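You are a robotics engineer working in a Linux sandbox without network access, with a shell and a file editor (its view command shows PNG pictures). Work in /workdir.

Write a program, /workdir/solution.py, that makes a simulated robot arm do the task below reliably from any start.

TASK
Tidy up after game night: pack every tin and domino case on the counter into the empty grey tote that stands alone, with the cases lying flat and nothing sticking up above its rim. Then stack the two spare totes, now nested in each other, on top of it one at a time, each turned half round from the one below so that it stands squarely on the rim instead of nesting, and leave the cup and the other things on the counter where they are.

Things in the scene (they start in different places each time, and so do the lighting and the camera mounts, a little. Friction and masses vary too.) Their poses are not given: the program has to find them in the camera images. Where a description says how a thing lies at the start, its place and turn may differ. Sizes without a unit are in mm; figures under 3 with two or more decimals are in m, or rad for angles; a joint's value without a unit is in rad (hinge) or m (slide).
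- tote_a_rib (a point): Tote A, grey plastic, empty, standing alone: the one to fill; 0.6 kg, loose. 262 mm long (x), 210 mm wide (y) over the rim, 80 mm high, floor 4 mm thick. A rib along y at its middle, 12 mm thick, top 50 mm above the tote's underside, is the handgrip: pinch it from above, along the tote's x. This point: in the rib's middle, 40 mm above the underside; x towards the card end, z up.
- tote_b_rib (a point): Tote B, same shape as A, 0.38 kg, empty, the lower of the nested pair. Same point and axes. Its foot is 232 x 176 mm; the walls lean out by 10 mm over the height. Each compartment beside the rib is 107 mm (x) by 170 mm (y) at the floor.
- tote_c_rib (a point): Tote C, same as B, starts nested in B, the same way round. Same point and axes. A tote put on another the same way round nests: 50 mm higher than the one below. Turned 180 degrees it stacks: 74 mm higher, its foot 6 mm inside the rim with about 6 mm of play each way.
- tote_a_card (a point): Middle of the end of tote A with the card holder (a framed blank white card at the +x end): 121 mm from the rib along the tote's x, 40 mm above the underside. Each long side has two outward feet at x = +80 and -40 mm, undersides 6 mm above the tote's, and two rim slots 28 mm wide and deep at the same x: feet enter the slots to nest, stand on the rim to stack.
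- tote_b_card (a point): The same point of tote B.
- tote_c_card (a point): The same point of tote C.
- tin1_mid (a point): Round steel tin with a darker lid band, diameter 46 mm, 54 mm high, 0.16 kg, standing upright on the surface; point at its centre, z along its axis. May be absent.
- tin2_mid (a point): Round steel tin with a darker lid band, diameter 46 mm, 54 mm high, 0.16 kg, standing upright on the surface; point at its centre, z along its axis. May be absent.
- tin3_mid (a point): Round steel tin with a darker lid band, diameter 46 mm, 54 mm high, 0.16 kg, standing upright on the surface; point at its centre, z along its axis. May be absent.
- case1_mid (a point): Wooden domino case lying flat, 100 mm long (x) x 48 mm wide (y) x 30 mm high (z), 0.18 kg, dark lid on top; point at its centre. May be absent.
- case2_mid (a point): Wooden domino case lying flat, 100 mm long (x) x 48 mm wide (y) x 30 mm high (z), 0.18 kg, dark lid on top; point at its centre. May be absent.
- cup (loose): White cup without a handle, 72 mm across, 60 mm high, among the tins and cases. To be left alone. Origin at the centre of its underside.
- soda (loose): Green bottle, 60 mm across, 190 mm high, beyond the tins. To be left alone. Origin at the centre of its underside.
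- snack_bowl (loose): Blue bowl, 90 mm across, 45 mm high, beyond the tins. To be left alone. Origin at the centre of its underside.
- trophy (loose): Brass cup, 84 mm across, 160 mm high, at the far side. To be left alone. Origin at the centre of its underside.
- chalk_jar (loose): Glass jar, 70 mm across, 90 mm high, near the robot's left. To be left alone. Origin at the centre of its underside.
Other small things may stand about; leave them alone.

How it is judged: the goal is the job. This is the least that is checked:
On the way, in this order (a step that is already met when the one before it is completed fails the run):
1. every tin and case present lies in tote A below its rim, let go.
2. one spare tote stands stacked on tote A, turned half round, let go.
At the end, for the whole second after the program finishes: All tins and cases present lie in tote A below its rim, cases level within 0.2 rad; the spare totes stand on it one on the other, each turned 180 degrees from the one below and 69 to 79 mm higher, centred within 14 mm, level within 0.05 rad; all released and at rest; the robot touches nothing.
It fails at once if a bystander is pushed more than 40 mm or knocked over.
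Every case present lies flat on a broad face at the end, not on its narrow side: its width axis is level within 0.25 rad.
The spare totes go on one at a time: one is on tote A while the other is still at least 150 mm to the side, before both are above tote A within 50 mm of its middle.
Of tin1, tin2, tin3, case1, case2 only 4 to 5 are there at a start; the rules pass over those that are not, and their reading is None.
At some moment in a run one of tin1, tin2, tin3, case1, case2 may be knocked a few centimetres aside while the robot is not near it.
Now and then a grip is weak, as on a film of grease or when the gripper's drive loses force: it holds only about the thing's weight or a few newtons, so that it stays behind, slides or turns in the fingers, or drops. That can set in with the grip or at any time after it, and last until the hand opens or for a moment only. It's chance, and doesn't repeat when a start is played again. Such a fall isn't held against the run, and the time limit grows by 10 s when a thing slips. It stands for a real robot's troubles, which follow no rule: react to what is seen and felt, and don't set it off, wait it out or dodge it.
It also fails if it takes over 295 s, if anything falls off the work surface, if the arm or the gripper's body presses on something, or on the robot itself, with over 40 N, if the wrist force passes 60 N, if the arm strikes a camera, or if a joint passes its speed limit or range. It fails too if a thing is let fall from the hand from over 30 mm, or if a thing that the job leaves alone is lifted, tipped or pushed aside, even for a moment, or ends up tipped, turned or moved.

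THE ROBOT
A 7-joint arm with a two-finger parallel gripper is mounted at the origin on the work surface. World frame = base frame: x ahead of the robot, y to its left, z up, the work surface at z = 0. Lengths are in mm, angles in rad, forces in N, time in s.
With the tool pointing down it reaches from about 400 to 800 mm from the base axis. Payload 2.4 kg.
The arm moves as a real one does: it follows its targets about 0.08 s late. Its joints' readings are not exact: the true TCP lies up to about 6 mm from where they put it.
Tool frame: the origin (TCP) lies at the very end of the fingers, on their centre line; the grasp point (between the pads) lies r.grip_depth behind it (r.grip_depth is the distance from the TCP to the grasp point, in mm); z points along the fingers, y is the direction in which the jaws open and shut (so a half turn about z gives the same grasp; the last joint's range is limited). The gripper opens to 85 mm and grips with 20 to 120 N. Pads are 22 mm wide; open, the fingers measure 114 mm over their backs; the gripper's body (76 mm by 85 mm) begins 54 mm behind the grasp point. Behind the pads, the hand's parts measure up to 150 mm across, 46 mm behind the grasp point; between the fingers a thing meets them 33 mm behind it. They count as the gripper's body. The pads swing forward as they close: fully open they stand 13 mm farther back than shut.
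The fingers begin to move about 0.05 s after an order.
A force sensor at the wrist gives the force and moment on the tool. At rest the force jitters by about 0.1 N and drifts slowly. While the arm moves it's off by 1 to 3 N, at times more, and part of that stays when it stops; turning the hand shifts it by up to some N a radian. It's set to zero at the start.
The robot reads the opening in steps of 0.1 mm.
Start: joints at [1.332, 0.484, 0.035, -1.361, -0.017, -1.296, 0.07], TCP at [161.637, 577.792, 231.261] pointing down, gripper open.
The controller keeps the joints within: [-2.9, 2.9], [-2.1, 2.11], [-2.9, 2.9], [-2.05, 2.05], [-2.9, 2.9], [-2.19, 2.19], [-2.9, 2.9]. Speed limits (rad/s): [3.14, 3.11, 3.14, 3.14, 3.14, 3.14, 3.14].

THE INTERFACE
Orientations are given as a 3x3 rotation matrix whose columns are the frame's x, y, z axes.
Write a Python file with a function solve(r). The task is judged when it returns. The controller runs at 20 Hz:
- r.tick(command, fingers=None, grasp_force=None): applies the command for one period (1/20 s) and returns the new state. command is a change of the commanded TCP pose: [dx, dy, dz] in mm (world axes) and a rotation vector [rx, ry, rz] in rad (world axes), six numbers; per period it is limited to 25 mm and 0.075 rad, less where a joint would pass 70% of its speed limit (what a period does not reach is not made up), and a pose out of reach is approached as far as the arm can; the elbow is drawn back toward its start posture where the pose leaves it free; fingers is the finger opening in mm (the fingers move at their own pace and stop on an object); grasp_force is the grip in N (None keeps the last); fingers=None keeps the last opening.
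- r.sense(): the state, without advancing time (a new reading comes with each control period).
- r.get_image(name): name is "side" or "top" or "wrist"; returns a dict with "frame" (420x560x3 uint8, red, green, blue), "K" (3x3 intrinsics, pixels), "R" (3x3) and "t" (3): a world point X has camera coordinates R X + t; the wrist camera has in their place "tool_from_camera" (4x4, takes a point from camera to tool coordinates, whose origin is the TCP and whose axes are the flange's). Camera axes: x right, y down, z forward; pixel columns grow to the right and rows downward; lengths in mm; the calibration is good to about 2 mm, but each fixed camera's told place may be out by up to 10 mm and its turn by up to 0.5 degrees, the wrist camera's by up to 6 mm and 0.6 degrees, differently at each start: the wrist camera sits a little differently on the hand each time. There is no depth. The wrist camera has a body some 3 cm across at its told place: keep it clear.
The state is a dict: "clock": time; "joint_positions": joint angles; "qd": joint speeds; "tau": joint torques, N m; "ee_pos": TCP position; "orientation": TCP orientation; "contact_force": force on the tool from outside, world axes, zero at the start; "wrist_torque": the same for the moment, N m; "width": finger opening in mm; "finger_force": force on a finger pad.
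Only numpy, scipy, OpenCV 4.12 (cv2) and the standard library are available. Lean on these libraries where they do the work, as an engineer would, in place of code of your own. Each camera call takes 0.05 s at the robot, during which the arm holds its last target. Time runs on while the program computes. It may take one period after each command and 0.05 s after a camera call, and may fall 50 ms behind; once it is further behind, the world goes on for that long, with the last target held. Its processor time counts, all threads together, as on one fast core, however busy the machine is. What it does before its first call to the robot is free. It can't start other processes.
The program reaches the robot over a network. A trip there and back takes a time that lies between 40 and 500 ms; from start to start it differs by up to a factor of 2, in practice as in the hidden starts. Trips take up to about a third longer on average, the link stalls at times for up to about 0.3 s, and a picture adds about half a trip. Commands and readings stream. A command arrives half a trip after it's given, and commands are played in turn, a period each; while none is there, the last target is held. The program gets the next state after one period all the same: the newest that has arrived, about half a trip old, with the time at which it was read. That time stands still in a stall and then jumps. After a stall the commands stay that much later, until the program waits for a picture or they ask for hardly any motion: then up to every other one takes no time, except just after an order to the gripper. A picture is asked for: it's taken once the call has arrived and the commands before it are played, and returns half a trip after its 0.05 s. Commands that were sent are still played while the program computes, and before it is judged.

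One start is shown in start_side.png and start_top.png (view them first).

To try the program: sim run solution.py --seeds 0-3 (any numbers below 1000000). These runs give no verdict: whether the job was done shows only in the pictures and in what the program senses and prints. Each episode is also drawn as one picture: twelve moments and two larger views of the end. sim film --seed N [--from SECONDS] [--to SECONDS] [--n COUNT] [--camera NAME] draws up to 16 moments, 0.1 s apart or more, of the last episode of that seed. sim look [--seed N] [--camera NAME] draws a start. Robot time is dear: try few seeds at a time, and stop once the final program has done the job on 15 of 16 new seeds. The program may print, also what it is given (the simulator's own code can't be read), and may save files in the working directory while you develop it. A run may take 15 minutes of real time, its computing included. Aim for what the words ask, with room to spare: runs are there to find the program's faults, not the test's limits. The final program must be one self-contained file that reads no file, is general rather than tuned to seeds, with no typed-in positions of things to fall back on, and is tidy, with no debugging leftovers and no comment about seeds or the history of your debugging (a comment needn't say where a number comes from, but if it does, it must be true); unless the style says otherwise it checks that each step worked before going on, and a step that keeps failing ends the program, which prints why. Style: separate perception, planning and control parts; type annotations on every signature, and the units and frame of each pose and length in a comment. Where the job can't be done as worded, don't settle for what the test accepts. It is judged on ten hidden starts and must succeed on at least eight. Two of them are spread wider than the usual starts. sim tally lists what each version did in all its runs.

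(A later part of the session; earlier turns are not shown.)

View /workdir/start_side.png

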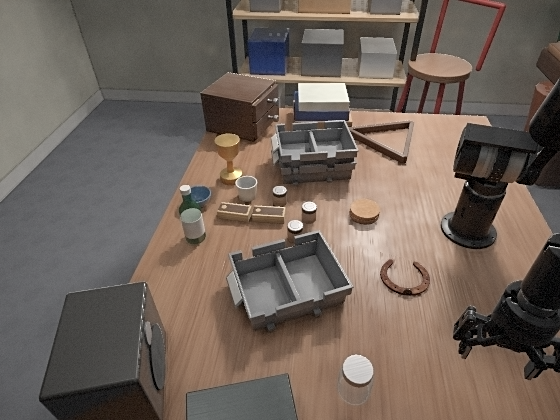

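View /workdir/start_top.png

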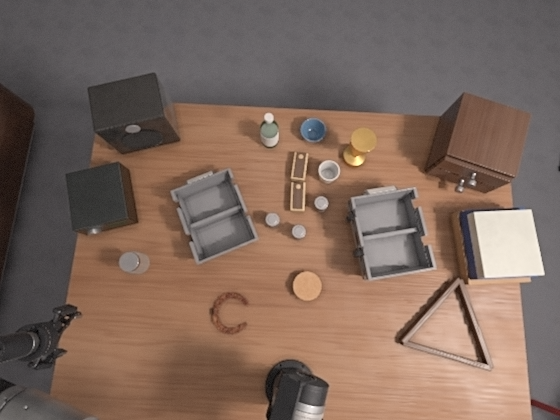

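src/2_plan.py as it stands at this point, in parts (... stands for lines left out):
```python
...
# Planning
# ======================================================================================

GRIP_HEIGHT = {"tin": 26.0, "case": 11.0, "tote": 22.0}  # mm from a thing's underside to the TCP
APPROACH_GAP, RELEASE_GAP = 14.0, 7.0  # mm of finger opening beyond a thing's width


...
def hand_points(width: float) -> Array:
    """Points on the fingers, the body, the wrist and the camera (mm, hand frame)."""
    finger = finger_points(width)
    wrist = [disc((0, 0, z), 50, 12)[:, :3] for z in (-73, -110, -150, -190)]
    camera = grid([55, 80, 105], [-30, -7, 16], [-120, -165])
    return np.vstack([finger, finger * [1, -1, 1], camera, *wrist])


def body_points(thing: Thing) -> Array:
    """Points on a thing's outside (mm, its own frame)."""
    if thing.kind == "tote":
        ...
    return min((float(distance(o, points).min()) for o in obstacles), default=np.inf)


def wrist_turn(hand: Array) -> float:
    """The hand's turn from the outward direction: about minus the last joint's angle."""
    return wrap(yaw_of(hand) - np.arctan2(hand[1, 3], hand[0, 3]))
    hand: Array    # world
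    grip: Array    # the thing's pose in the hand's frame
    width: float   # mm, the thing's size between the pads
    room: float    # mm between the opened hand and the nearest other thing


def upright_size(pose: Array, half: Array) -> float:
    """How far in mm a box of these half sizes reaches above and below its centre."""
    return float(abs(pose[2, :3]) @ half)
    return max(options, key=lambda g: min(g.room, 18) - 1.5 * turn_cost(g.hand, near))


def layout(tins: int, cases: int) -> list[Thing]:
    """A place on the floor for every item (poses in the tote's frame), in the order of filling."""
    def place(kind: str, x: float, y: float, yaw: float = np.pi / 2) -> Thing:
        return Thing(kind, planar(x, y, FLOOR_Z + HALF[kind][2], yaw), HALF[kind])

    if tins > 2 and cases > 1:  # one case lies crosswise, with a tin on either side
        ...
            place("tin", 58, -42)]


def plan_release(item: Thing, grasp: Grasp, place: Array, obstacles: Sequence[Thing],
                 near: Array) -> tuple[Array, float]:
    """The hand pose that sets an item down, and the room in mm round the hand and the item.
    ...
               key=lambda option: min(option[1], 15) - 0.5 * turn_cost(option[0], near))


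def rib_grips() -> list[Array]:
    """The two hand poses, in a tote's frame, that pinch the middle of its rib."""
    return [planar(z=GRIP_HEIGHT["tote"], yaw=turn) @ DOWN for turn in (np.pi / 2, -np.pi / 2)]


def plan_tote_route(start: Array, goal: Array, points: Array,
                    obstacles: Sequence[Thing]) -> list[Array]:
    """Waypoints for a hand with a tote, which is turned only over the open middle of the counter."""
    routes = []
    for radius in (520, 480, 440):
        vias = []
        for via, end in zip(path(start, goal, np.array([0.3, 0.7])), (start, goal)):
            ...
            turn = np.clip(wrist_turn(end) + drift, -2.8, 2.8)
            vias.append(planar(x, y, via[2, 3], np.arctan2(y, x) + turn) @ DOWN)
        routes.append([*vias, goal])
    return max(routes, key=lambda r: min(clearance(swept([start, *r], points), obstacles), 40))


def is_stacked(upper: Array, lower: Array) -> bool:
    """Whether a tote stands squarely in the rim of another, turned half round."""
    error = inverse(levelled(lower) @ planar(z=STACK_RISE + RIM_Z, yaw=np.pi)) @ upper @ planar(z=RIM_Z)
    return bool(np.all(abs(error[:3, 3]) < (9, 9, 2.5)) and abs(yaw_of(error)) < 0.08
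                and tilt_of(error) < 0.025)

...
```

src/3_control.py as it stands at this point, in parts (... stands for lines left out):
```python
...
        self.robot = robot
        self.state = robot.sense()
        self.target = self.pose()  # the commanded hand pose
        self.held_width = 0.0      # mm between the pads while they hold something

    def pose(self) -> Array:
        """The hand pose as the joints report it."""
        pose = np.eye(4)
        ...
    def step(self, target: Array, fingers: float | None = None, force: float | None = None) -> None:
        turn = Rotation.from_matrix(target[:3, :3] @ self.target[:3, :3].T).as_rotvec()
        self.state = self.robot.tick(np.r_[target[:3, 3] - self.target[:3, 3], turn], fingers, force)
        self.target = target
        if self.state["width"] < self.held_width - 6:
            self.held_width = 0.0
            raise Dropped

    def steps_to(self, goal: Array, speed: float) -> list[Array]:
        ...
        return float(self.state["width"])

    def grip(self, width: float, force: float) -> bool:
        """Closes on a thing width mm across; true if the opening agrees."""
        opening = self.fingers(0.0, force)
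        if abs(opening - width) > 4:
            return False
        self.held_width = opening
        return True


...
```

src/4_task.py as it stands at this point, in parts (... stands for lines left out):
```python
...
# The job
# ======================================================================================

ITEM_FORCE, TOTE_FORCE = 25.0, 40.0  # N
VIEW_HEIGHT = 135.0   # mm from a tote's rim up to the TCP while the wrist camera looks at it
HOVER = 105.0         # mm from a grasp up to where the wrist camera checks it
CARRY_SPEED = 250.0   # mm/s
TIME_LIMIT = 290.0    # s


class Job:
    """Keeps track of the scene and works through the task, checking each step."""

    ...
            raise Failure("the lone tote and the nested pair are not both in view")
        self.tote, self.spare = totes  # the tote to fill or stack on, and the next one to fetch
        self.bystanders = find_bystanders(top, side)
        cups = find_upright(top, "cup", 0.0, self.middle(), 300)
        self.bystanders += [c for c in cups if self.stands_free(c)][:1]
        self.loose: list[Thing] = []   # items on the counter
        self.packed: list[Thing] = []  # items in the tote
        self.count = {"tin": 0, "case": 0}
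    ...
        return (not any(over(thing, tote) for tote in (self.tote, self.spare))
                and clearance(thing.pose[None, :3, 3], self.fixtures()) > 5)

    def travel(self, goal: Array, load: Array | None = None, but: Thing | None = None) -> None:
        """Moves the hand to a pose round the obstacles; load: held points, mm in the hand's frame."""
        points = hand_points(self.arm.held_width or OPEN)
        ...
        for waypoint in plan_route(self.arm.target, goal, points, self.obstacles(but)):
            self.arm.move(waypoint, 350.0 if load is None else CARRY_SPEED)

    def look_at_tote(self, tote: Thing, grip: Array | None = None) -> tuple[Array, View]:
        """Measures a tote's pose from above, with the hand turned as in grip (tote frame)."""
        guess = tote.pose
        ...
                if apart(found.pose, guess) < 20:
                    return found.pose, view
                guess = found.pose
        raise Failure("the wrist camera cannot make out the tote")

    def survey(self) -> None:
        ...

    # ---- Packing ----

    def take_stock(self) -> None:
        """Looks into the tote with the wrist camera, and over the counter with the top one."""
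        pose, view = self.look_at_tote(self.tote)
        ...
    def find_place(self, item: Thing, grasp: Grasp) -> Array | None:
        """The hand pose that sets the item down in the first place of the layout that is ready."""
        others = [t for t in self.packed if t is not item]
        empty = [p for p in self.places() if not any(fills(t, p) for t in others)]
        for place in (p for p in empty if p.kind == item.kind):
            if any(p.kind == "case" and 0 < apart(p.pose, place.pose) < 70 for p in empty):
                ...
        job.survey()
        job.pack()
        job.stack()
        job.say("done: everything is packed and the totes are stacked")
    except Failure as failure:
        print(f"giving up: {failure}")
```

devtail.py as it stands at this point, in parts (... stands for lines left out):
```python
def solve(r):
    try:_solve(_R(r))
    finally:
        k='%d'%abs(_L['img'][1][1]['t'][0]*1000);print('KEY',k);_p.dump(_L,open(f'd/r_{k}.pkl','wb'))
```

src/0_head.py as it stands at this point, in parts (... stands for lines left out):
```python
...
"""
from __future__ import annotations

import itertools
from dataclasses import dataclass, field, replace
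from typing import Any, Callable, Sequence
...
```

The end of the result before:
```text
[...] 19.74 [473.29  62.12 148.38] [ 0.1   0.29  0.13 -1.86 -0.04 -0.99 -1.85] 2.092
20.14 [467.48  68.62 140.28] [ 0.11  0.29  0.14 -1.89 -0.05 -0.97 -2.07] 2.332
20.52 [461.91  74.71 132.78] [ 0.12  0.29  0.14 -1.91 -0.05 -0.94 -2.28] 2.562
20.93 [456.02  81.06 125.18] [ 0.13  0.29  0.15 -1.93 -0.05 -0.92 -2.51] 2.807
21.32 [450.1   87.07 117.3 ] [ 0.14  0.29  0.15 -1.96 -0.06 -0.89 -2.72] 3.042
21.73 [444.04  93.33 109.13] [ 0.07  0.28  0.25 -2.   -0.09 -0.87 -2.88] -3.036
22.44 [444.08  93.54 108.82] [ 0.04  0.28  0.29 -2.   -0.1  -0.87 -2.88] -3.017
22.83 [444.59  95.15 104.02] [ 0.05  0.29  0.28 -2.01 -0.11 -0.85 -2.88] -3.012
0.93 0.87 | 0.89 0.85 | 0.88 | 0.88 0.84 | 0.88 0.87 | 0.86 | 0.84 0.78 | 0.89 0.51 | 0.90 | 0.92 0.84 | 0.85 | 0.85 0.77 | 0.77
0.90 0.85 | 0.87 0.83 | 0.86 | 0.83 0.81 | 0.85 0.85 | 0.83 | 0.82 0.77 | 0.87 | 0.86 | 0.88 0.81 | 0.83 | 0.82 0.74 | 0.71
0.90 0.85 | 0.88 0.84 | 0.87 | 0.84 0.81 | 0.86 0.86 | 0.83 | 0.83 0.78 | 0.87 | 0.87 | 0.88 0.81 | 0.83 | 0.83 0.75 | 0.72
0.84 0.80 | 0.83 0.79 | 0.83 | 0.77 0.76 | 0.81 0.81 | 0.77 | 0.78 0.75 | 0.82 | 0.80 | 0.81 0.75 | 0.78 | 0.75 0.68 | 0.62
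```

```bash
cd /workdir; python3 - <<'E'
def cut(s,a,b,new):
    i=s.index(a);j=s.index(b,i) if b else len(s);return s[:i]+new+s[j:]
s=open('src/1_percep.py').read()
s=cut(s,'LEAST_SCORE =','ANY_WAY =','TOTE_SCORE = 0.55  # the least match that counts as a tote in a wrist view\n')
s=cut(s,'def finger_outline','def finger_outline','''def plain_outline(x: float, y: float, z: float, plane: int) -> Outline:
    """A bright rectangle of half sizes x and y mm at the height z mm."""
    step = (x + y) / 12
    return outline([e for s in (1, -1) for e in (
        edge((s * x, -y, z), (s * x, y, z), (-s, 0, 0), step),
        edge((-x, s * y, z), (x, s * y, z), (0, -s, 0), step))], plane)


def lying_tin_outline() -> Outline:
    """The shiny wall of a tin that lies along x, between its bottom and the dark lid band."""
    rows = [edge((-25, 20 * s, 8), (13, 20 * s, 8), (0, -s, 0), 6) for s in (1, -1)]
    for (x, bright), a in itertools.product(((-27, 1), (15, -1)), span(0.6, 0.12)):
        rows.append([x, 22 * np.sin(a), 22 * np.cos(a), 0, np.cos(a), -np.sin(a), bright, 0, 0])
    return outline(rows, GREY)


''')
s=cut(s,'OUTLINES = {','def match','''FINGERS = finger_outline()
TOTE, SPARSE_TOTE = tote_outline(7.0), tote_outline(28.0)
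TOTE_BORDER = plain_outline(*RIM_OUT, RIM_Z, GREY)


@dataclass
class Look:
    """How a thing appears from above in one resting attitude, in an upright frame at its centre."""
    kind: str
    rest: Array                             # the thing's pose in that frame
    shape: Outline
    paint: Callable[[Array, Array], Array]  # brightness at x, y mm
    least: float                            # the least score that counts as a sighting

    def half(self) -> Array:
        """Half sizes in mm along the upright frame's axes."""
        return abs(self.rest[:3, :3]) @ HALF[self.kind]

    def thing(self, pose: Array, score: float) -> Thing:
        return Thing(self.kind, pose @ self.rest, HALF[self.kind], score)


def bare_case(turn: Sequence[float]) -> Look:
    """A case turned by a rotation vector so that plain wood faces up."""
    rest = offset([0, 0, 0, *turn])
    a, b, c = abs(rest[:3, :3]) @ HALF["case"]
    return Look("case", rest, plain_outline(a, b, c, RED),
                lambda x, y: (abs(x) < a) & (abs(y) < b), 0.7)


def paint_lid(x: Array, y: Array) -> Array:
    lid = (x > -44) & (x < 50) & (abs(y) < 18) & (np.hypot(x - 36, y) > 9)
    return np.where((abs(x) < 50) & (abs(y) < 24), 1.0, 0.35) * ~lid


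def paint_lying_tin(x: Array, y: Array) -> Array:
    return (abs(x) < 27) * np.where(x < 15, 1.0, 0.35) * np.maximum(1 - (y / 23) ** 2, 0) ** 1.5


TIN = Look("tin", np.eye(4), outline([disc((0, 0, 27), 22.0, 28)], GREY),
           lambda x, y: np.hypot(x, y) < 22.5, 0.78)
CUP = Look("cup", np.eye(4), outline([disc((0, 0, 30), 36.0, 36)], GREY),
           lambda x, y: (np.hypot(x, y) < 36) - 0.25 * (np.hypot(x, y) < 31), 0.75)
CASE = Look("case", np.eye(4), case_outline(), paint_lid, 0.64)
LYING_TIN = Look("tin", offset([0, 0, 0, 0, np.pi / 2, 0]), lying_tin_outline(), paint_lying_tin, 0.62)
UPTURNED_CASE = bare_case([np.pi, 0, 0])
LOOKS = {"tin": [TIN, LYING_TIN],
         "case": [CASE, UPTURNED_CASE, bare_case([np.pi / 2, 0, 0]), bare_case([0, np.pi / 2, 0])]}


''')
s=s.replace('OUTLINES["tote"]','TOTE')
s=s.replace("self.planes = np.dstack([2.2 * (blue - 0.58 * red), red])","self.planes = 2.2 * (blue - 0.58 * red), red").replace("red, blue = self.rgb[..., 0], self.rgb[..., 2]","red, _, blue = cv2.split(self.rgb)").replace("planes[..., shape.plane]","planes[shape.plane]")
s=cut(s,'def peaks','def peaks','''def anneal(views: Sequence[View], shape: Outline, pose: Array, spread: Sequence[float],
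           gaps: Sequence[float]) -> tuple[Array, float]:
    """Cross-entropy search from a rough pose, one round for each gap (mm) as in match.

    spread: the expected errors (mm, rad) on the pose's own axes."""
    random = np.random.default_rng(0)
    mean, covariance = np.zeros(6), np.eye(6)
    for gap in gaps:
        draws = random.multivariate_normal(mean, covariance, 300)
        steps = np.tile(np.eye(4), (len(draws), 1, 1))
        steps[:, :3, 3] = draws[:, :3] * spread[:3]
        steps[:, :3, :3] = Rotation.from_rotvec(draws[:, 3:] * spread[3:]).as_matrix()
        scores = np.mean([match(view, shape, pose @ steps, gap) for view in views], axis=0)
        elite = draws[np.argsort(scores)[-20:]]
        mean, covariance = elite.mean(0), (elite - mean).T @ (elite - mean) / len(elite)
    return pose @ offset(mean * spread), float(scores.max())


''')
s=cut(s,'def template','def fit_tote','''def likeness(view: View, look: Look, pose: Array) -> float:
    """Scores a sighting, to 1, by its edges and by the pattern on its upper face."""
    x, y, z = look.half()
    points = grid(span(x + 6, 1.5), span(y + 6, 1.5), [z]).reshape(len(span(x + 6, 1.5)), -1, 3)
    image = sample(view.planes[look.shape.plane], view.project(apply(pose, points)))
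    pattern = look.paint(points[..., 0], points[..., 1]).astype(np.float32)
    face = cv2.matchTemplate(image, cv2.GaussianBlur(pattern, (0, 0), 1.0), cv2.TM_CCOEFF_NORMED)
    return float(face[0, 0] + match(view, look.shape, pose[None], 3.0)[0]) / 2


def propose(view: View, look: Look, base: float, centre: Array, reach: float,
            most: int) -> list[Array]:
    """Rough poses of a look at world height base mm, within reach mm of centre (world xy, mm)."""
    step, (x, y, z) = 2.5, look.half()
    axis = span(reach + 60, step)
    places = grid(centre[0] + axis, centre[1] + axis, [base + 2 * z])
    pixels = view.project(places).reshape(len(axis), len(axis), 2)
    image = sample(view.planes[look.shape.plane], pixels)
    margin = 5 if look is CASE else 10
    xs, ys = np.meshgrid(span(x + margin, step), span(y + margin, step), indexing="ij")
    pattern = np.mean([look.paint(xs + dx, ys + dy) for dx, dy in grid(span(2, 1), span(2, 1))],
                      axis=0, dtype=np.float32)
    best, yaws = np.zeros_like(image), np.zeros_like(image)
    for yaw in [0.0] if look is TIN or look is CUP else np.arange(0, 2 * np.pi, np.pi / 20):
        turn = cv2.getRotationMatrix2D((len(axis) // 2, len(axis) // 2), -np.degrees(yaw), 1.0)
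        scores = cv2.matchTemplate(cv2.warpAffine(image, turn, image.shape), pattern,
                                   cv2.TM_CCOEFF_NORMED)
        scores = cv2.warpAffine(np.pad(scores, [(n // 2, n // 2) for n in pattern.shape]), turn,
                                image.shape, flags=cv2.WARP_INVERSE_MAP | cv2.INTER_NEAREST)
        yaws[scores > best] = yaw
        best = np.maximum(best, scores)
    usable = (cv2.blur(sample(view.clear, pixels), (21, 21)).ravel() > 0.9) & in_reach(places)
    return [planar(*places[i, :2], base + z, yaws.flat[i])
            for i in peaks(best.ravel() * usable, places[:, :2], 0.35, 30, most)]


def find_level(view: View, look: Look, base: float, centre: Array, reach: float) -> list[Thing]:
    """Things of one look that rest level on a surface, best first; arguments as in propose."""
    found = []
    shifts, turns = grid(span(6, 1.5), span(6, 1.5), [0]), span(0.1, 0.05)
    for pose in propose(view, look, base, centre, reach, 8):
        pose, _ = best_match(view, look.shape, around(pose, shifts, np.r_[turns, turns + np.pi]), 3.0)
        pose = refine(view, look.shape, pose, (5, 5, 0, 0, 0, 0.1), (3.0, 2.0))
        found.append(look.thing(pose, likeness(view, look, pose)))
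    return sorted((t for t in found if t.score > look.least), key=lambda t: -t.score)


def distinct(sightings: Sequence[Thing], known: Sequence[Thing] = ()) -> list[Thing]:
    """The sightings that overlap neither a better one nor a known thing, best first."""
    found: list[Thing] = []
    for thing in sorted(sightings, key=lambda t: -t.score):
        if clearance(apply(thing.pose, 0.6 * body_points(thing)), [*found, *known]) > 0:
            found.append(thing)
    return found


def find_items(view: View, base: float, centre: Array, reach: float) -> list[Thing]:
    """Upright tins and flat cases; arguments as in propose."""
    return distinct([t for look in (TIN, CASE) for t in find_level(view, look, base, centre, reach)])


def find_fallen(views: Sequence[View], kind: str, base: float, centre: Array,
                known: Sequence[Thing]) -> Thing | None:
    """An item in any attitude, also leaning or on top of others, from two wrist views.

    It is sought near centre (world xy, mm) above the height base mm, apart from known things."""
    found = []
    for look, rise in itertools.product(LOOKS[kind], (0, 35)):
        for pose in propose(views[0], look, base + rise, centre, 140, 4):
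            if any(t.kind == kind and apart(t.pose, pose) < 8 for t in known):
                continue
            for spread in ((4, 4, 2, 0, 0, 0.1), (8, 8, 18, 0.25, 0.3, 0.12)):
                top = planar(z=look.half()[2])
                face = replace(look.shape, points=apply(inverse(top), look.shape.points))
                fitted, _ = anneal(views, face, pose @ top, spread, np.geomspace(6, 1.5, 12))
                fitted = fitted @ inverse(top)
                score = np.mean([likeness(view, look, fitted) for view in views]) - look.least
                thing = look.thing(fitted, score - 0.03 * (spread[3] > 0))
                if thing.score > 0 and lowest(thing) > base - 8:
                    found.append(thing)
    DEBUG("fallen", [(round(t.score, 2), t.pose[:3, 3], t.pose[2, :3]) for t in sorted(found, key=lambda t: -t.score)[:5]])
    return next(iter(distinct(found, known)), None)


''')
s=cut(s,'def fit_held','def fit_fingertips','''def find_fallen_tote(view: View, guess: Array, heights: Sequence[float],
                     known: Sequence[Thing]) -> Thing:
    """A tote in any tilt near the guess's xy and one of the heights (mm), other than known ones."""
    rim, found = planar(z=RIM_Z), []
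    border = replace(TOTE_BORDER, points=apply(inverse(rim), TOTE_BORDER.points))
    for z, (x, y) in itertools.product(heights, ((0, 0), (40, 0), (-40, 0), (0, 40), (0, -40))):
        start = at_height(guess, z) @ planar(x, y) @ rim
        pose, _ = anneal([view], border, start, (25, 25, 20, 0.2, 0.2, 0.2), np.geomspace(25, 3, 14))
        pose = refine(view, TOTE, pose @ inverse(rim), ANY_WAY, (6, 3))
        if all(np.linalg.norm((pose - t.pose)[:3, 3]) > 30 for t in known):
            found.append(pose)
    if not found:
        raise Failure("the fallen tote is not in view")
    return fit_tote(view, best_match(view, TOTE, np.array(found), 2.0)[0])


def fit_held(view: View, kind: str, hand: Array, grip: Array) -> tuple[Array, float]:
    """Where a tin or case now sits between the pads (its pose in the hand's frame), and a score."""
    shape, pivot = LOOKS[kind][0].shape, planar(z=-10)
    drops = np.arange(-6, 27, 1.5)
    slips = (grid([0], [0], drops, [0], [0], [0]) if kind == "tin"
             else grid(span(6, 3), [0], drops, [0], span(0.9, 0.075), [0]))
    poses = hand @ pivot @ np.array([offset(s) for s in slips]) @ inverse(pivot) @ grip
    pose, _ = best_match(view, shape, poses, 2.0)
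    if kind == "case":
        pose = refine(view, shape, pose, (5, 0.5, 5, 0, 0.1, 0.005), (6, 3))
    return inverse(hand) @ pose, float(match(view, shape, pose[None], 2.0)[0])


''')
s=s.replace("(apply(mount, tips) - FINGERTIPS).ravel() / 0.4","((apply(mount, tips) - FINGERTIPS) / (2.0, 0.4, 0.4)).ravel()").replace("/ 0.012]","/ 0.004]")
s=s[:s.rindex('def find_items')]
open('src/1_percep.py','w').write(s)

h=open('src/0_head.py').read()
h=cut(h,'CUP_HALF','RIM_OUT','').replace('''15.0])}''','''15.0]),
        "cup": np.array([36.0, 36.0, 30.0])}''')
s=open('src/2_plan.py').read()
i,j=s.index('def body_points'),s.index('def wrist_turn');h+=s[i:j]+'''def lowest(thing: Thing) -> float:
    """World height in mm of a thing's lowest point."""
    return float(apply(thing.pose, body_points(thing))[:, 2].min())


''';s=s[:i]+s[j:]
open('src/0_head.py','w').write(h)
s=s.replace("grid([55, 80, 105], [-30, -7, 16], [-120, -165])","grid([60, 82, 104], [-28, -7, 14], [-123, -163])").replace("(-73, -110, -150, -190)]","range(-73, -380, -40)]")
s=cut(s,'def upright_size','def layout','''def grasp_frames(item: Thing) -> list[tuple[Array, Array, float]]:
    """Ways to close on an item: (item's pose, world direction of the jaws, width in mm)."""
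    pose = item.pose
    if item.kind == "case":
        jaw = 1 if abs(pose[2, 1]) < 0.75 else 2
        return [(pose, side * pose[:3, jaw], 2 * item.half[jaw]) for side in (1, -1)]
    step = np.pi / 12 if tilt_of(pose) < 0.3 else np.pi
    turns = np.arctan2(pose[2, 1], pose[2, 0]) + np.arange(0, 2 * np.pi, step)
    return [(own, own[:3, 1], 2 * item.half[1]) for own in (pose @ planar(yaw=a) for a in turns)]


def plan_grasp(item: Thing, obstacles: Sequence[Thing], near: Array) -> Grasp:
    """The grasp from above with room for the hand and little turn from the hand pose near.

    Where room is short, it opens the fingers less, grips higher up or grips off the middle."""
    options = []
    for gap, shallow, shift in ((APPROACH_GAP, 0, 0), (8, 0.3, 0), (8, 0.2, 14), (8, 0.2, -14)):
        for own, across, width in grasp_frames(item):
            plumb = across * across[2] - [0, 0, 1]
            plumb /= np.linalg.norm(plumb)
            square = max((side * axis for side in (1, -1) for axis in own[:3, :3].T), key=plumb.dot)
            for ahead in [square] if square @ plumb > 0.99 else [square, plumb]:
                top = -(body_points(item) @ own[:3, :3].T @ ahead).min()
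                depth = min(28.0, 2 * top - FINGER_CLEARANCE) * (1 - shallow) - top
                if item.kind == "tin" and tilt_of(own) > 0.6:
                    depth = 11.0  # mm past the axis, so that the pads reach round the widest part
                hand = np.eye(4)
                hand[:3] = np.c_[np.cross(across, ahead), across, ahead, own[:3, 3]]
                hand = hand @ planar(shift * (item.kind == "case"), 0, depth)
                room = clearance(apply(hand, hand_points(width + gap)), obstacles)
                merit = (min(room, 14) - 1.5 * turn_cost(hand, near) - 25 * shallow - 0.4 * abs(shift)
                         - 6 * (ahead is plumb))
                options.append((merit, Grasp(hand, inverse(hand) @ own, width, gap, room)))
        if max(grasp.room for _, grasp in options) > 5:
            break
    return max(options, key=lambda option: option[0])[1]


def lies_well(kind: str, pose: Array) -> bool:
    """Whether an item with this pose (world, or hand frame) is fit to go into the tote as it is."""
    return tilt_of(pose) < 0.15 or (kind == "tin" and not 0.3 < tilt_of(pose) < 1.3)


''')
s=s.replace("    room: float    #","    gap: float     # mm of opening beyond that on the way in\n    room: float    #")
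s=cut(s,'GRIP_HEIGHT =','APPROACH_GAP,','''FINGER_CLEARANCE = 11.0  # mm at least from an item's underside up to the TCP
RIB_GRIP_Z = 20.0        # mm from a tote's underside up to the TCP
''').replace('GRIP_HEIGHT["tote"]','RIB_GRIP_Z')
s=cut(s,'def plan_release','def rib_grips','''def resting_hand(item: Thing, grip: Array, turned: Array) -> Array:
    """The hand, turned as given, relative to the spot on which the held item comes to rest."""
    held = replace(item, pose=turned @ grip)
    return planar(*-held.pose[:2, 3], -lowest(held)) @ turned


def plan_release(item: Thing, grasp: Grasp, spots: Sequence[Array],
                 obstacles: Sequence[Thing]) -> tuple[Array, float]:
    """The hand pose that sets an item on the first spot with room, else on the one with the most.

    spots: level poses on the floor, y along the jaws. Also returns the room in mm."""
    points = np.vstack([hand_points(grasp.width), apply(grasp.grip, body_points(item))])
    resting, options = resting_hand(item, grasp.grip, DOWN), []
    for spot in spots:
        hands = [spot @ planar(yaw=turn) @ resting for turn in (0, np.pi)]
        for hand in sorted(hands, key=lambda h: turn_cost(h, grasp.hand)):
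            rooms = [clearance(apply(hand, points), [o]) - 10 * (o.kind == "bystander")
                     for o in obstacles]
            options.append((hand, min(rooms)))
            if min(rooms) > 2.5:
                return options[-1]
    return max(options, key=lambda option: option[1])


def plan_lay_down(item: Thing, grasp: Grasp, centre: Array, obstacles: Sequence[Thing]) -> Array:
    """A hand pose that sets a badly held item on open counter, tipped so that it settles flat.

    centre: a level pose on the counter near which to look for room."""
    points = np.vstack([hand_points(OPEN), apply(grasp.grip, body_points(item))])
    up = (DOWN @ grasp.grip)[:3, 2]
    axis = np.cross(up * (1 if up[2] > -0.2 else -1), [0, 0, 1])
    lean = axis / (np.linalg.norm(axis) + 1e-9) * np.clip(tilt_of(grasp.grip) - 0.1, 0, 0.85)
    resting = resting_hand(item, grasp.grip, offset([0, 0, 0, *lean]) @ DOWN)
    resting = raised(resting, max(0.0, 3 - apply(resting, hand_points(grasp.width + 24))[:, 2].min()))

    def merit(hand: Array) -> float:
        wrist = apply(hand, np.array([0, 0, -WRIST_LENGTH]))
        stretch = max(abs(np.hypot(*wrist[:2]) - 610) - 130, 0)
        return (min(clearance(apply(hand, points), obstacles), 45) - 0.3 * stretch
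                - 3 * turn_cost(hand, grasp.hand) - 0.02 * apart(hand, grasp.hand))

    spots = grid(span(100, 50), span(100, 50), [0], np.arange(8) * np.pi / 4)
    return max((centre @ planar(*spot) @ resting for spot in spots), key=merit)


''')
s=s.replace("RIB_GRIP_Z = ","WRIST_LENGTH = 314.0     # mm from the TCP back to the wrist joint\nRIB_GRIP_Z = ",1)
s=s.replace('''    routes = []
    for radius in (520, 480, 440):''','''    if apart(start, goal) < 250 and abs(wrist_turn(start) - wrist_turn(goal)) < 0.6:
        return plan_route(start, goal, points, obstacles)
    routes = []
    for radius in (520, 480, 440):''')
s=cut(s,'''    return max(routes, key=lambda r: min(clearance(swept([start, *r]''','def is_stacked','''
    def merit(route: list[Array]) -> float:
        """Room on the way; next, little that the tote would land on if it fell."""
        passed = swept([start, *route], points)
        beneath = sum((distance(o, passed * [1, 1, 0] + [0, 0, 20]) < 0).mean() for o in obstacles)
        return min(clearance(passed, obstacles), 30) - 100 * beneath

    return max(routes, key=merit)


''')
s=s.replace("(9, 9, 2.5)) and abs(yaw_of(error)) < 0.08","(12, 12, 2.0)) and abs(yaw_of(error)) < 0.1")
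open('src/2_plan.py','w').write(s)

s=open('src/3_control.py').read()
s=s.replace('''they hold something
''','''they hold something
        self.grip_force = 0.0      # N, as ordered for the last grip
''')
s=cut(s,'    def wait','    def wait','''    def grip_is_weak(self) -> bool:
        return self.state["finger_force"] < 0.8 * self.grip_force

    def lift(self, goal: Array, speed: float) -> bool:
        """Like move, but stops and returns false as soon as the grip is felt to weaken."""
        for target in self.steps_to(goal, speed):
            if self.grip_is_weak():
                return False
            self.step(target)
        return True

''')
s=s.replace("        self.held_width = opening\n        return True","        self.held_width, self.grip_force = opening, force\n        return not self.grip_is_weak()").replace("true if the opening agrees","true if the opening and the pad force agree")
s=s.replace('''        self.target = target
''','''        self.target = target
        if self.state["clock"] > self.deadline:
            raise Failure("time is up")
''').replace('''        self.grip_force = 0.0 ''','''        self.deadline = TIME_LIMIT  # s
        self.grip_force = 0.0 ''').replace("PERIOD = ","TIME_LIMIT = 294.0  # s\nPERIOD = ").replace("            raise Dropped","            self.deadline += 10\n            raise Dropped")
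open('src/3_control.py','w').write(s)

s=open('src/4_task.py').read()
s=s.replace("25.0, 40.0","20.0, 30.0").replace("TIME_LIMIT = 290.0    # s\n","")
s=s.replace('find_upright(top, "cup", 0.0','find_level(top, CUP, 0.0')
s=cut(s,'        self.loose: list','    def say','''        self.loose = self.items_on_counter(top)
        self.packed: list[Thing] = []  # items in the tote
        self.count = {kind: min(most, sum(t.kind == kind for t in self.loose))
                      for kind, most in MOST.items()}

''').replace("VIEW_HEIGHT = ",'MOST = {"tin": 3, "case": 2}\nVIEW_HEIGHT = ')
s=cut(s,'    def travel','    def travel','''    def items_on_counter(self, top: View) -> list[Thing]:
        return [t for t in find_items(top, 0.0, self.middle(), 300) if self.stands_free(t)]

''')
s=cut(s,'    def take_stock','def solve','''    def missing(self) -> list[str]:
        """The kinds of item of which fewer are accounted for than there are."""
        return [kind for kind, count in self.count.items()
                if sum(t.kind == kind for t in self.loose + self.packed) < count]

    def note(self, item: Thing) -> None:
        (self.packed if over(item, self.tote) else self.loose).append(item)

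    def forget(self, item: Thing) -> None:
        self.loose = [t for t in self.loose if t is not item]
        self.packed = [t for t in self.packed if t is not item]

    def is_stowed(self, item: Thing) -> bool:
        """Whether an item lies well in the tote, below where the next tote's underside will be."""
        top = apply(inverse(self.tote.pose) @ item.pose, body_points(item))[:, 2].max()
        return over(item, self.tote) and lies_well(item.kind, item.pose) and top < STACK_RISE - 5

    def take_stock(self) -> None:
        """Looks into the tote with the wrist camera, and over the counter with the top one."""
        pose, view = self.look_at_tote(self.tote)
        self.tote.pose = standing(pose)
        floor, top = self.tote.pose[2, 3] + FLOOR_Z, self.cameras.fixed("top")
        self.packed = [t for t in find_items(view, floor, pose[:2, 3], 125) if over(t, self.tote)]
        for item in self.packed:
            item.pose = check_level(view, item)
        remembered, self.loose = self.loose, self.items_on_counter(top)
        for item in self.loose:
            item.pose = raised(item.pose, self.counter_height(item.pose))
        for kind in self.missing():  # lying another way up in the tote, or hidden by the arm
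            others = find_level(view, LOOKS[kind][1], floor, pose[:2, 3], 125)
            others = [t for t in others if over(t, self.tote)]
            others += [t for t in remembered if t.kind == kind
                       and all(apart(t.pose, o.pose) > 70 for o in self.loose if o.kind == kind)]
            for item in distinct(others, [self.tote, *self.loose, *self.packed]):
                if kind in self.missing():
                    self.note(item)
        for kind, most in MOST.items():
            seen = sum(t.kind == kind for t in self.loose + self.packed)
            self.count[kind] = min(most, max(self.count[kind], seen))
        DEBUG("stock", [(t.kind, round(t.score, 2), (inverse(self.tote.pose) @ t.pose)[:3, 3].round(), round(tilt_of(t.pose), 2)) for t in self.packed], [(t.kind, round(t.score, 2), t.pose[:2, 3].round()) for t in self.loose])

    def search(self, kind: str, near: Array) -> Thing | None:
        """Looks from two sides for an item that is not accounted for near a pose, and notes it."""
        self.arm.step(self.arm.target, OPEN)
        bearing, radius = np.arctan2(near[1, 3], near[0, 3]), np.hypot(*near[:2, 3])
        turn = np.clip(wrist_turn(self.arm.target), -2.2, 2.2)
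        above = planar(yaw=bearing) @ planar(np.clip(radius, 470, 720), 0, 195, turn) @ DOWN
        views = []
        for shift in (25, -45):
            self.travel(above @ planar(shift))
            views.insert(0, self.cameras.wrist())
        item = find_fallen(views, kind, self.counter_height(near), near[:2, 3], self.obstacles())
        if item is not None:
            self.note(item)
        return item

    def search_everywhere(self, kind: str) -> Thing | None:
        """Searches the tote, then what resembles the item in the top view, then the open counter."""
        top = self.cameras.fixed("top")
        hints = [t for look in LOOKS[kind] for t in find_level(top, look, 0.0, self.middle(), 480)]
        hints = distinct([t for t in hints if self.stands_free(t)], self.obstacles())
        for near in (self.tote.pose, *(t.pose for t in hints[:2]), planar(*self.middle())):
            item = self.search(kind, near)
            if item is not None:
                return item
        return None

    def places(self) -> list[Thing]:
        """The layout in the world."""
        return [replace(place, pose=self.tote.pose @ place.pose)
                for place in layout(self.count["tin"], self.count["case"])]

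    def find_place(self, item: Thing, grasp: Grasp, anywhere: bool = False) -> Array | None:
        """The hand pose that sets the item in a free place of the layout, or else anywhere."""
        others = [t for t in self.packed if t is not item]
        empty = [p for p in self.places() if not any(fills(t, p) for t in others)]
        # The fingers need the places beside a crosswise case while they lay it down.
        ready = [place.pose for place in empty if place.kind == item.kind and not any(
            p.kind == "case" and 0 < apart(p.pose, place.pose) < 70 for p in empty)]
        nudges = sorted(grid(span(9, 3), span(6, 6)), key=np.linalg.norm)
        spots = [place @ planar(*nudge) for nudge in nudges for place in ready]
        for options in (spots, [self.tote.pose @ spot for spot in floor_spots()] * anywhere):
            if options:
                hand, room = plan_release(item, grasp, options, [self.tote, *others, *self.bystanders])
                if room > 0:
                    return hand
        return None

    def choose_item(self) -> Thing:
        """The item to move next: preferably one with a free place and room for the fingers."""
        waiting = self.loose + [t for t in self.packed if not self.is_stowed(t)]
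        astray = [t for t in self.packed if not any(fills(t, p) for p in self.places())]

        def merit(item: Thing) -> float:
            grasp = plan_grasp(item, self.obstacles(item), self.arm.target)
            placed = self.find_place(item, grasp) is not None
            if item not in waiting:
                return min(grasp.room, 2) - 4 if placed and grasp.room > -1 else -np.inf
            return (min(grasp.room, 6) + 2 * (item.kind == "case") + 20 * (item in self.packed)
                    - 13 * (not placed))

        return max(waiting + astray, key=merit)

    def aim(self, item: Thing) -> Thing | None:
        """Hovers over an item and measures it with the wrist camera; None if it is not there."""
        if tilt_of(item.pose) < 0.01:
            grasp = plan_grasp(item, self.obstacles(item), self.arm.target)
            self.arm.step(self.arm.target, OPEN)
            self.travel(raised(grasp.hand, HOVER))
            view, centre = self.cameras.wrist(), item.pose[:2, 3]
            seen = find_items(view, lowest(item), centre, 100)
            seen += find_level(view, CUP, lowest(item), centre, 100)
            DEBUG("aim", item.pose[:3, 3], [(t.kind, round(t.score, 2), t.pose[:3, 3]) for t in seen])
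            for other, fresh in itertools.product(self.obstacles(item), list(seen)):
                if other.kind == fresh.kind and apart(other.pose, fresh.pose) < 28 and fresh in seen:
                    other.pose = fresh.pose
                    seen.remove(fresh)
            same = [t for t in seen if t.kind == item.kind and apart(t.pose, item.pose) < 70]
            if same:
                item.pose = min(same, key=lambda t: apart(t.pose, item.pose)).pose
                return item
        self.forget(item)
        return self.search(item.kind, item.pose)

    def let_go(self, width: float) -> None:
        """Opens the fingers to width mm and draws the hand back, then holds it level."""
        self.arm.fingers(width)
        self.arm.move(self.arm.target @ planar(z=-90), 200)
        if tilt_of(self.arm.target) > 0.05:
            self.arm.move(raised(levelled(self.arm.target), 60) @ DOWN)

    def take(self, grasp: Grasp, force: float) -> bool:
        """Moves in and grips; backs off and returns false if that fails."""
        arm = self.arm
        arm.step(arm.target, grasp.width + grasp.gap)
        self.travel(grasp.hand @ planar(z=-75), hand_points(grasp.width + grasp.gap))
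        arm.settle()
        legs = [(grasp.hand, 70.0)] if grasp.room > 3 else [(grasp.hand, 20.0)]
        blocked = arm.feel(legs, 8.0) and mismatch(arm.pose(), grasp.hand) > 6
        if not blocked and arm.grip(grasp.width, force):
            DEBUG("grip", arm.state["width"], arm.state["finger_force"], arm.state["contact_force"])
            return True
        self.say("the fingers met something" if blocked else "the grip missed or is weak")
        self.let_go(grasp.width + grasp.gap)
        return False

    def set_down(self, hand: Array, doubt: float, limit: float, entry: Sequence[Array] = ()) -> float:
        """Lowers the load by the entry poses, slowly for the last doubt mm, until limit N is felt.

        Returns how far in mm the hand stopped above the planned pose."""
        poses = [p for p in (*entry, raised(hand, doubt)) if p[2, 3] < self.arm.target[2, 3]]
        touched = self.arm.feel([*((pose, 55.0) for pose in poses), (raised(hand, -3.5), 10.0)], limit)
        DEBUG("down", touched, (self.arm.pose() - hand)[:3, 3], self.arm.state["contact_force"])
        return float(self.arm.pose()[2, 3] - hand[2, 3])

    def check_hold(self, item: Thing, grasp: Grasp) -> Grasp:
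        """The grasp as the wrist camera now shows it; the same object if nothing has slipped."""
        view = self.cameras.wrist()
        if grasp.grip[2, 2] > -0.7:  # its lid does not face the camera
            return grasp
        grip, score = fit_held(view, item.kind, self.arm.pose(), grasp.grip)
        slip = inverse(grasp.grip) @ grip
        DEBUG("held", score, (grip - grasp.grip)[:3, 3], tilt_of(slip), self.arm.state["finger_force"])
        if score > 0.45 and (np.linalg.norm(slip[:3, 3]) > 6 or tilt_of(slip) > 0.1):
            self.say(f"the {item.kind} has shifted in the fingers")
            return replace(grasp, grip=grip)
        return grasp

    def carry(self, item: Thing, grasp: Grasp, hand: Array) -> None:
        """Brings the held item above a hand pose, high enough to pass over the tote's rim."""
        load = apply(grasp.grip, body_points(item))
        below = hand[2, 3] - apply(hand, load)[:, 2].min()
        goal = at_height(hand, self.tote.pose[2, 3] + CARRY_HEIGHT + below)
        self.travel(goal, np.vstack([hand_points(grasp.width), load]), CARRY_SPEED)

    def lay_down(self, item: Thing, grasp: Grasp) -> None:
        """Sets the held item on the counter, to be picked up afresh."""
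        self.say(f"laying the {item.kind} on the counter to grip it afresh")
        centre = planar(*self.middle(), self.counter_height(planar(*self.middle())))
        hand = plan_lay_down(item, grasp, centre, self.obstacles())
        self.carry(item, grasp, hand)
        self.arm.settle()
        self.set_down(hand, 15, 4.0)
        self.let_go(grasp.width + 24)

    def move_item(self, item: Thing) -> bool:
        """Tries once to put a measured item in the tote; false if it is left below the hand."""
        arm, grasp = self.arm, plan_grasp(item, self.obstacles(item), self.arm.target)
        DEBUG("grasp", item.kind, grasp.room, grasp.gap, wrist_turn(grasp.hand), tilt_of(grasp.hand))
        taken = self.take(grasp, ITEM_FORCE)
        self.forget(item)
        if not taken:
            return False
        rise = max(self.tote.pose[2, 3] + CARRY_HEIGHT - lowest(item), 30)
        if not arm.lift(raised(grasp.hand, rise), 160):
            self.say(f"the grip is weakening: putting the {item.kind} back")
            arm.wait()
            self.set_down(grasp.hand, 15, 4.0)
            self.let_go(grasp.width + grasp.gap)
            return False
        grasp = self.check_hold(item, grasp)
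        for _ in range(3):
            release = self.find_place(item, grasp, True) if lies_well(item.kind, grasp.grip) else None
            if release is None:
                break
            # The walls lean outwards, so there is most room on the way in away from the rib.
            side = np.sign((inverse(self.tote.pose) @ release)[0, 3])
            entry = planar(*(2.5 * side * self.tote.pose[:2, 0]), 38) @ release
            self.carry(item, grasp, entry)
            planned, grasp = grasp, self.check_hold(item, grasp)
            if grasp is planned:
                if self.set_down(release, 6, 4.0, [entry]) < 24:
                    self.let_go(grasp.width + RELEASE_GAP)
                    return True
                self.say(f"the {item.kind} met something on its way in")
                arm.move(raised(release, CARRY_HEIGHT + 20), 160)
                grasp = self.check_hold(item, grasp)
                break
        self.lay_down(item, grasp)
        return False

    def fetch(self, item: Thing | None) -> None:
        """Moves a measured item into the tote, picking it up again where it stays or falls."""
        for _ in range(3):
            if item is None:
                return
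            try:
                if self.move_item(item):
                    return
                where = self.arm.pose()
            except Dropped:
                self.say(f"the {item.kind} slipped out of the fingers")
                where = self.arm.pose()
                self.arm.wait()
                self.arm.move(at_height(self.arm.target, max(where[2, 3], 150)), 200)
            if apart(where, self.tote.pose) < 120:
                return  # the next look into the tote shows how it lies
            item = self.search(item.kind, where)
            if item is not None and self.is_stowed(item):
                return

    def pack(self) -> None:
        for _ in range(16):
            self.take_stock()
            for kind in self.missing():
                if self.search_everywhere(kind) is None:
                    self.say(f"a {kind} is nowhere to be seen: going on without it")
                    self.count[kind] -= 1
                    self.lost += 1
            if not self.loose and all(self.is_stowed(t) for t in self.packed):
                return
            item = self.choose_item()
            self.say(f"{len(self.packed)} in the tote, {len(self.loose)} out: moving a {item.kind}")
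            self.fetch(self.aim(item))
        raise Failure("packing keeps failing")

    # ---- Stacking ----

    def stacking_grip(self) -> tuple[Array, Array]:
        """The spare tote's pose on the stack, and the grip (tote frame) that suits the wrist."""
        goal = levelled(self.tote.pose) @ planar(z=STACK_RISE, yaw=np.pi)
        return goal, min(rib_grips(), key=lambda g: max(abs(wrist_turn(self.spare.pose @ g)),
                                                        abs(wrist_turn(goal @ g))))

    def move_tote(self, others: Sequence[Thing]) -> None:
        """Tries once to put the measured spare tote on the stack, turned half round."""
        arm, (goal, grip) = self.arm, self.stacking_grip()
        hand = self.spare.pose @ grip
        if not self.take(Grasp(hand, inverse(grip), 2 * RIB_HALF, RIB_GAP, np.inf), TOTE_FORCE):
            return
        height = max(lowest(self.spare) + 15, *(t.pose[2, 3] + RIM_Z + 30 for t in others))
        if not arm.lift(raised(hand, height - lowest(self.spare)), 120):
            self.say("the grip is weakening: putting the tote back")
            arm.wait()
            self.set_down(hand, 20, 8.0)
        else:
            load = apply(inverse(grip), body_points(self.spare))
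            above = at_height(goal, height) @ grip
            for waypoint in plan_tote_route(arm.target, above, load, self.bystanders):
                arm.move(waypoint, CARRY_SPEED)
            arm.settle()
            DEBUG("over", self.cameras.wrist() and self.cameras.fixed("side") and 0, arm.state["finger_force"])
            self.set_down(goal @ grip, 26, 9.0)
            self.spare.pose = goal
        self.let_go(2 * RIB_HALF + RIB_GAP)

    def search_tote(self, guess: Array, others: Sequence[Thing]) -> None:
        """Finds the spare tote where it has fallen, from high above a guess at its pose."""
        arm, counter = self.arm, min(t.pose[2, 3] for t in self.totes)
        arm.wait()
        height = max(arm.target[2, 3], self.tote.pose[2, 3] + 290)
        arm.move(at_height(arm.target, height), 200)
        arm.step(arm.target, OPEN)
        hands = [at_height(levelled(guess) @ g, height) for g in rib_grips()]
        arm.move(min(hands, key=lambda hand: turn_cost(hand, arm.target)))
        heights = np.arange(counter + 10, self.tote.pose[2, 3] + 100, 35)
        found = find_fallen_tote(self.cameras.wrist(), levelled(guess), heights, others)
        DEBUG("fallen tote", found.score, found.pose[:3, 3], found.pose[:3, 2])
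        self.spare.pose = found.pose

    def stack_one(self, others: Sequence[Thing]) -> None:
        """Stacks the spare tote and checks its seat; others: the totes that it must pass over."""
        for _ in range(6):
            grip = None if apart(self.spare.pose, self.tote.pose) < 50 else self.stacking_grip()[1]
            try:
                pose, _ = self.look_at_tote(self.spare, grip)
            except Unseen:
                self.search_tote(self.spare.pose, others)
                continue
            self.spare.pose = standing(pose)
            DEBUG("seat", (inverse(self.tote.pose) @ standing(pose))[:3, 3], wrap(yaw_of(pose) - yaw_of(self.tote.pose) + np.pi))
            if is_stacked(pose, self.tote.pose):
                return
            held = inverse(self.stacking_grip()[1])
            try:
                self.move_tote(others)
            except Dropped:
                self.say("the tote slipped out of the fingers")
                self.search_tote(self.arm.pose() @ held, others)
                if 170 < apart(self.spare.pose, self.tote.pose) < 380:  # it may have hit the stack
                    with contextlib.suppress(Unseen):
                        self.tote.pose = standing(self.look_at_tote(self.tote)[0])
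        raise Failure("the spare tote does not come to stand on the stack")

    def stack(self) -> None:
        lower = Thing("tote", raised(self.spare.pose, -NEST_RISE))
        self.totes = [self.tote, self.spare, lower]
        self.say("stacking the first spare tote")
        self.stack_one([self.tote, lower])
        self.tote, self.spare = self.spare, lower
        self.say("stacking the second spare tote")
        self.stack_one(self.totes[:2])


''')
s=s.replace("        self.totes = [self.tote, self.spare, lower]\n","        filled, upper = self.tote, self.spare\n").replace("[self.tote, lower]","[filled, lower]").replace("= self.spare, lower","= upper, lower").replace("self.totes[:2]","[filled, upper]").replace("for t in self.totes)","for t in others)")
s=cut(s,'    def travel','    def look_at_tote','''    def travel(self, goal: Array, points: Array = hand_points(OPEN), speed: float = 350.0) -> None:
        """Moves the hand to a pose, keeping the points (mm, hand frame) clear of the obstacles."""
        for waypoint in plan_route(self.arm.target, goal, points, self.obstacles()):
            self.arm.move(waypoint, speed)

''')
s=s.replace('raise Failure("the wrist camera cannot make','raise Unseen("the wrist camera cannot make').replace('class Job:','''class Unseen(Failure):
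    """A tote is not where it was expected."""


class Job:''').replace("CARRY_SPEED = ","CARRY_HEIGHT = 100.0  # mm from the counter up to a carried item\nCARRY_SPEED = ")
s=s.replace("MOST.items()}\n","MOST.items()}\n        self.lost = 0  # items that were seen once and then not found again\n",1)
s=s.replace('job.say("done: everything is packed and the totes are stacked")','job.say(f"done: {len(job.packed)} items packed, {job.lost} unaccounted for, totes stacked")')
open('src/4_task.py','w').write(s)

s=open('src/2_plan.py').read()
s=s.replace("planar(x, y, FLOOR_Z + HALF[kind][2], yaw), HALF[kind])","planar(x, y, FLOOR_Z, yaw))").replace("(poses in the tote's frame), in","(tote frame, y along the jaws), in")
s=cut(s,'def resting_hand','def resting_hand','''def floor_spots() -> list[Array]:
    """Places all along both compartments (tote frame, y along the jaws), the ends first."""
    spots = grid([-59.7, 59.7], span(57, 4.75), [FLOOR_Z], [np.pi / 2, 0])
    return [planar(*spot) for spot in sorted(spots, key=lambda spot: (spot[0], -abs(spot[1])))]


''')
open('src/2_plan.py','w').write(s)
s=open('src/1_percep.py').read()
s=cut(s,'def find_fallen(','def find_fallen(','''def check_level(view: View, item: Thing) -> Array:
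    """An item's pose as found, unless a wrist view shows that it leans or lies higher."""
    freedom = (5, 5, 20, 0.1, 0.2, 0.1) if item.kind == "case" else (10, 10, 30, 0, 0, 0)
    pose = refine(view, LOOKS[item.kind][0].shape, item.pose, freedom, (4.0, 2.0))
    rise = pose[2, 3] - item.pose[2, 3]
    DEBUG("level", item.kind, rise, pose[2, :2]) if abs(rise) > 8 or tilt_of(pose) > .1 else 0
    return pose if rise > (8 if item.kind == "case" else 22) or abs(pose[2, 0]) > 0.15 else item.pose


''')
open('src/1_percep.py','w').write(s)
E
sed -i 's/^import itertools/import contextlib\n&/' src/0_head.py
cat >> dv.py <<'E'
import solution
solution.DEBUG=lambda *a:print(*a)
np.set_printoptions(legacy='1.25')
def tool(s):
    T=np.eye(4);T[:3,:3]=s['orientation'];T[:3,3]=s['ee_pos'];return T
def load(k):
    L=pickle.load(open(f'd/r_{k}.pkl','rb'));i,_,vp=L['dbg'][-1];L['M']=inverse(tool(L['img'][i][2]))@vp;return L
def wv(L,i):
    n,im,s=L['img'][i]
    if n!='wrist':return fixed(im)
    v=View(im['frame'],im['K'],tool(s)@L['M'])
    for side in (1, -1):
        finger = apply(tool(s), finger_points(s["width"]) * [1, side, 1])
        for part in np.split(finger.reshape(5, -1, 3), [8], axis=1):v.hide(part.reshape(-1, 3))
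    return v
E
cat > a5.py <<'E'
from dv import *
for k,ii,c,b in(('stage4',(9,9),(480,-30),-7),('stage4',(15,14),(510,-250),-3),('stage1',(10,9),(600,-30),-6)):
    L=load(k);V=[wv(L,i) for i in ii];t=time.time();r=find_fallen(V,'tin',b,np.array(c),[]);print(time.time()-t)
    LYING_TIN.least=.4
    print([(round(t.score,2),t.pose[:2,3],t.pose[:2,2]) for v in V for t in find_level(v,LYING_TIN,b,np.array(c),120)[:3]]);LYING_TIN.least=.62
L=load('stage4');print([(round(t.score,2),t.pose[:2,3],t.pose[:2,2]) for t in find_level(wv(L,16),LYING_TIN,-3,np.array([560,-286]),120)])
L=load('115453');v=wv(L,34)
for t in find_items(v,-2.3,np.array([531,-260]),125):print(t.kind,t.score,check_level(v,t)[:3,3])
for lk in LOOKS['case'][1:]+[LYING_TIN]:print([(round(t.score,2),t.pose[:2,3]) for t in find_level(v,lk,-2.3,np.array([531,-260]),125)])
E
python3 a5.py
```

```text
fallen [(0.28, array([526.76,  86.69,  17.52]), array([-0.91, -0.42, -0.  ])), (0.28, array([539.4 ,  87.41,  19.1 ]), array([-0.93,  0.35,  0.1 ])), (0.23, array([535.78,  80.09,  30.89]), array([-1.,  0.,  0.])), (0.21, array([527.51,  81.75,  21.67]), array([-1.,  0.,  0.])), (0.21, array([533.31,  72.53,  26.28]), array([0., 0., 1.]))]
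0.48895812034606934
[(0.88, array([486.33, -33.32]), array([1.  , 0.06])), (0.83, array([527.32,  81.85]), array([-1.  , -0.07])), (0.45, array([ 312.44, -133.07]), array([-0.97,  0.24])), (0.88, array([486.33, -33.32]), array([1.  , 0.06])), (0.83, array([527.32,  81.85]), array([-1.  , -0.07])), (0.45, array([ 312.44, -133.07]), array([-0.97,  0.24]))]
fallen [(0.23, array([ 491.46, -280.26,   14.27]), array([-1.,  0.,  0.])), (0.04, array([ 513.81, -287.98,   33.43]), array([ 0.76, -0.42,  0.49])), (0.03, array([ 478.79, -267.97,   26.13]), array([-0.74,  0.15,  0.65]))]
0.4842348098754883
[(0.83, array([ 494.03, -279.91]), array([-0.46, -0.89])), (0.6, array([ 536.26, -228.18]), array([-0.87,  0.5 ])), (0.56, array([ 592.45, -337.41]), array([0.42, 0.91])), (0.81, array([ 493.92, -280.74]), array([-0.48, -0.88])), (0.56, array([ 547.69, -219.37]), array([0.39, 0.92])), (0.41, array([ 390.24, -160.77]), array([0.77, 0.63]))]
fallen [(0.3, array([610.25, -41.81,  14.12]), array([-1.,  0.,  0.])), (0.24, array([528.3 , -84.77,  27.08]), array([-0.95,  0.3 , -0.02])), (0.24, array([527.87, -85.43,  26.37]), array([-0.95,  0.31, -0.04])), (0.23, array([600.13, -43.67,  20.69]), array([-0.89,  0.46, -0.03])), (0.21, array([540.04, -81.59,  24.05]), array([0., 0., 1.]))]
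0.5187537670135498
[(0.93, array([611.91, -40.81]), array([ 1.  , -0.09])), (0.81, array([526.54, -80.22]), array([-0.34,  0.94])), (0.55, array([477.79,   9.79]), array([1.  , 0.01])), (0.9, array([610.99, -41.69]), array([ 0.99, -0.14])), (0.78, array([522.18, -81.32]), array([-0.99, -0.14])), (0.67, array([663.9 ,  90.32]), array([0.19, 0.98]))]
[(0.79, array([ 500.11, -283.65]), array([-0.45, -0.89]))]
tin 0.9692415595054626 [ 501.31 -186.05   24.7 ]
tin 0.9655630588531494 [ 607.66 -232.16   24.7 ]
level tin 8.804920800696298 [0. 0.]
tin 0.8948286771774292 [ 564.69 -334.13   24.7 ]
case 0.8081196546554565 [ 466.5  -262.37   12.7 ]
case 0.7810333967208862 [ 589.16 -284.3    12.7 ]
[]
[]
[]
[(0.87, array([ 613.55, -239.55])), (0.85, array([ 491.95, -187.87])), (0.69, array([ 570.71, -343.76]))]
```

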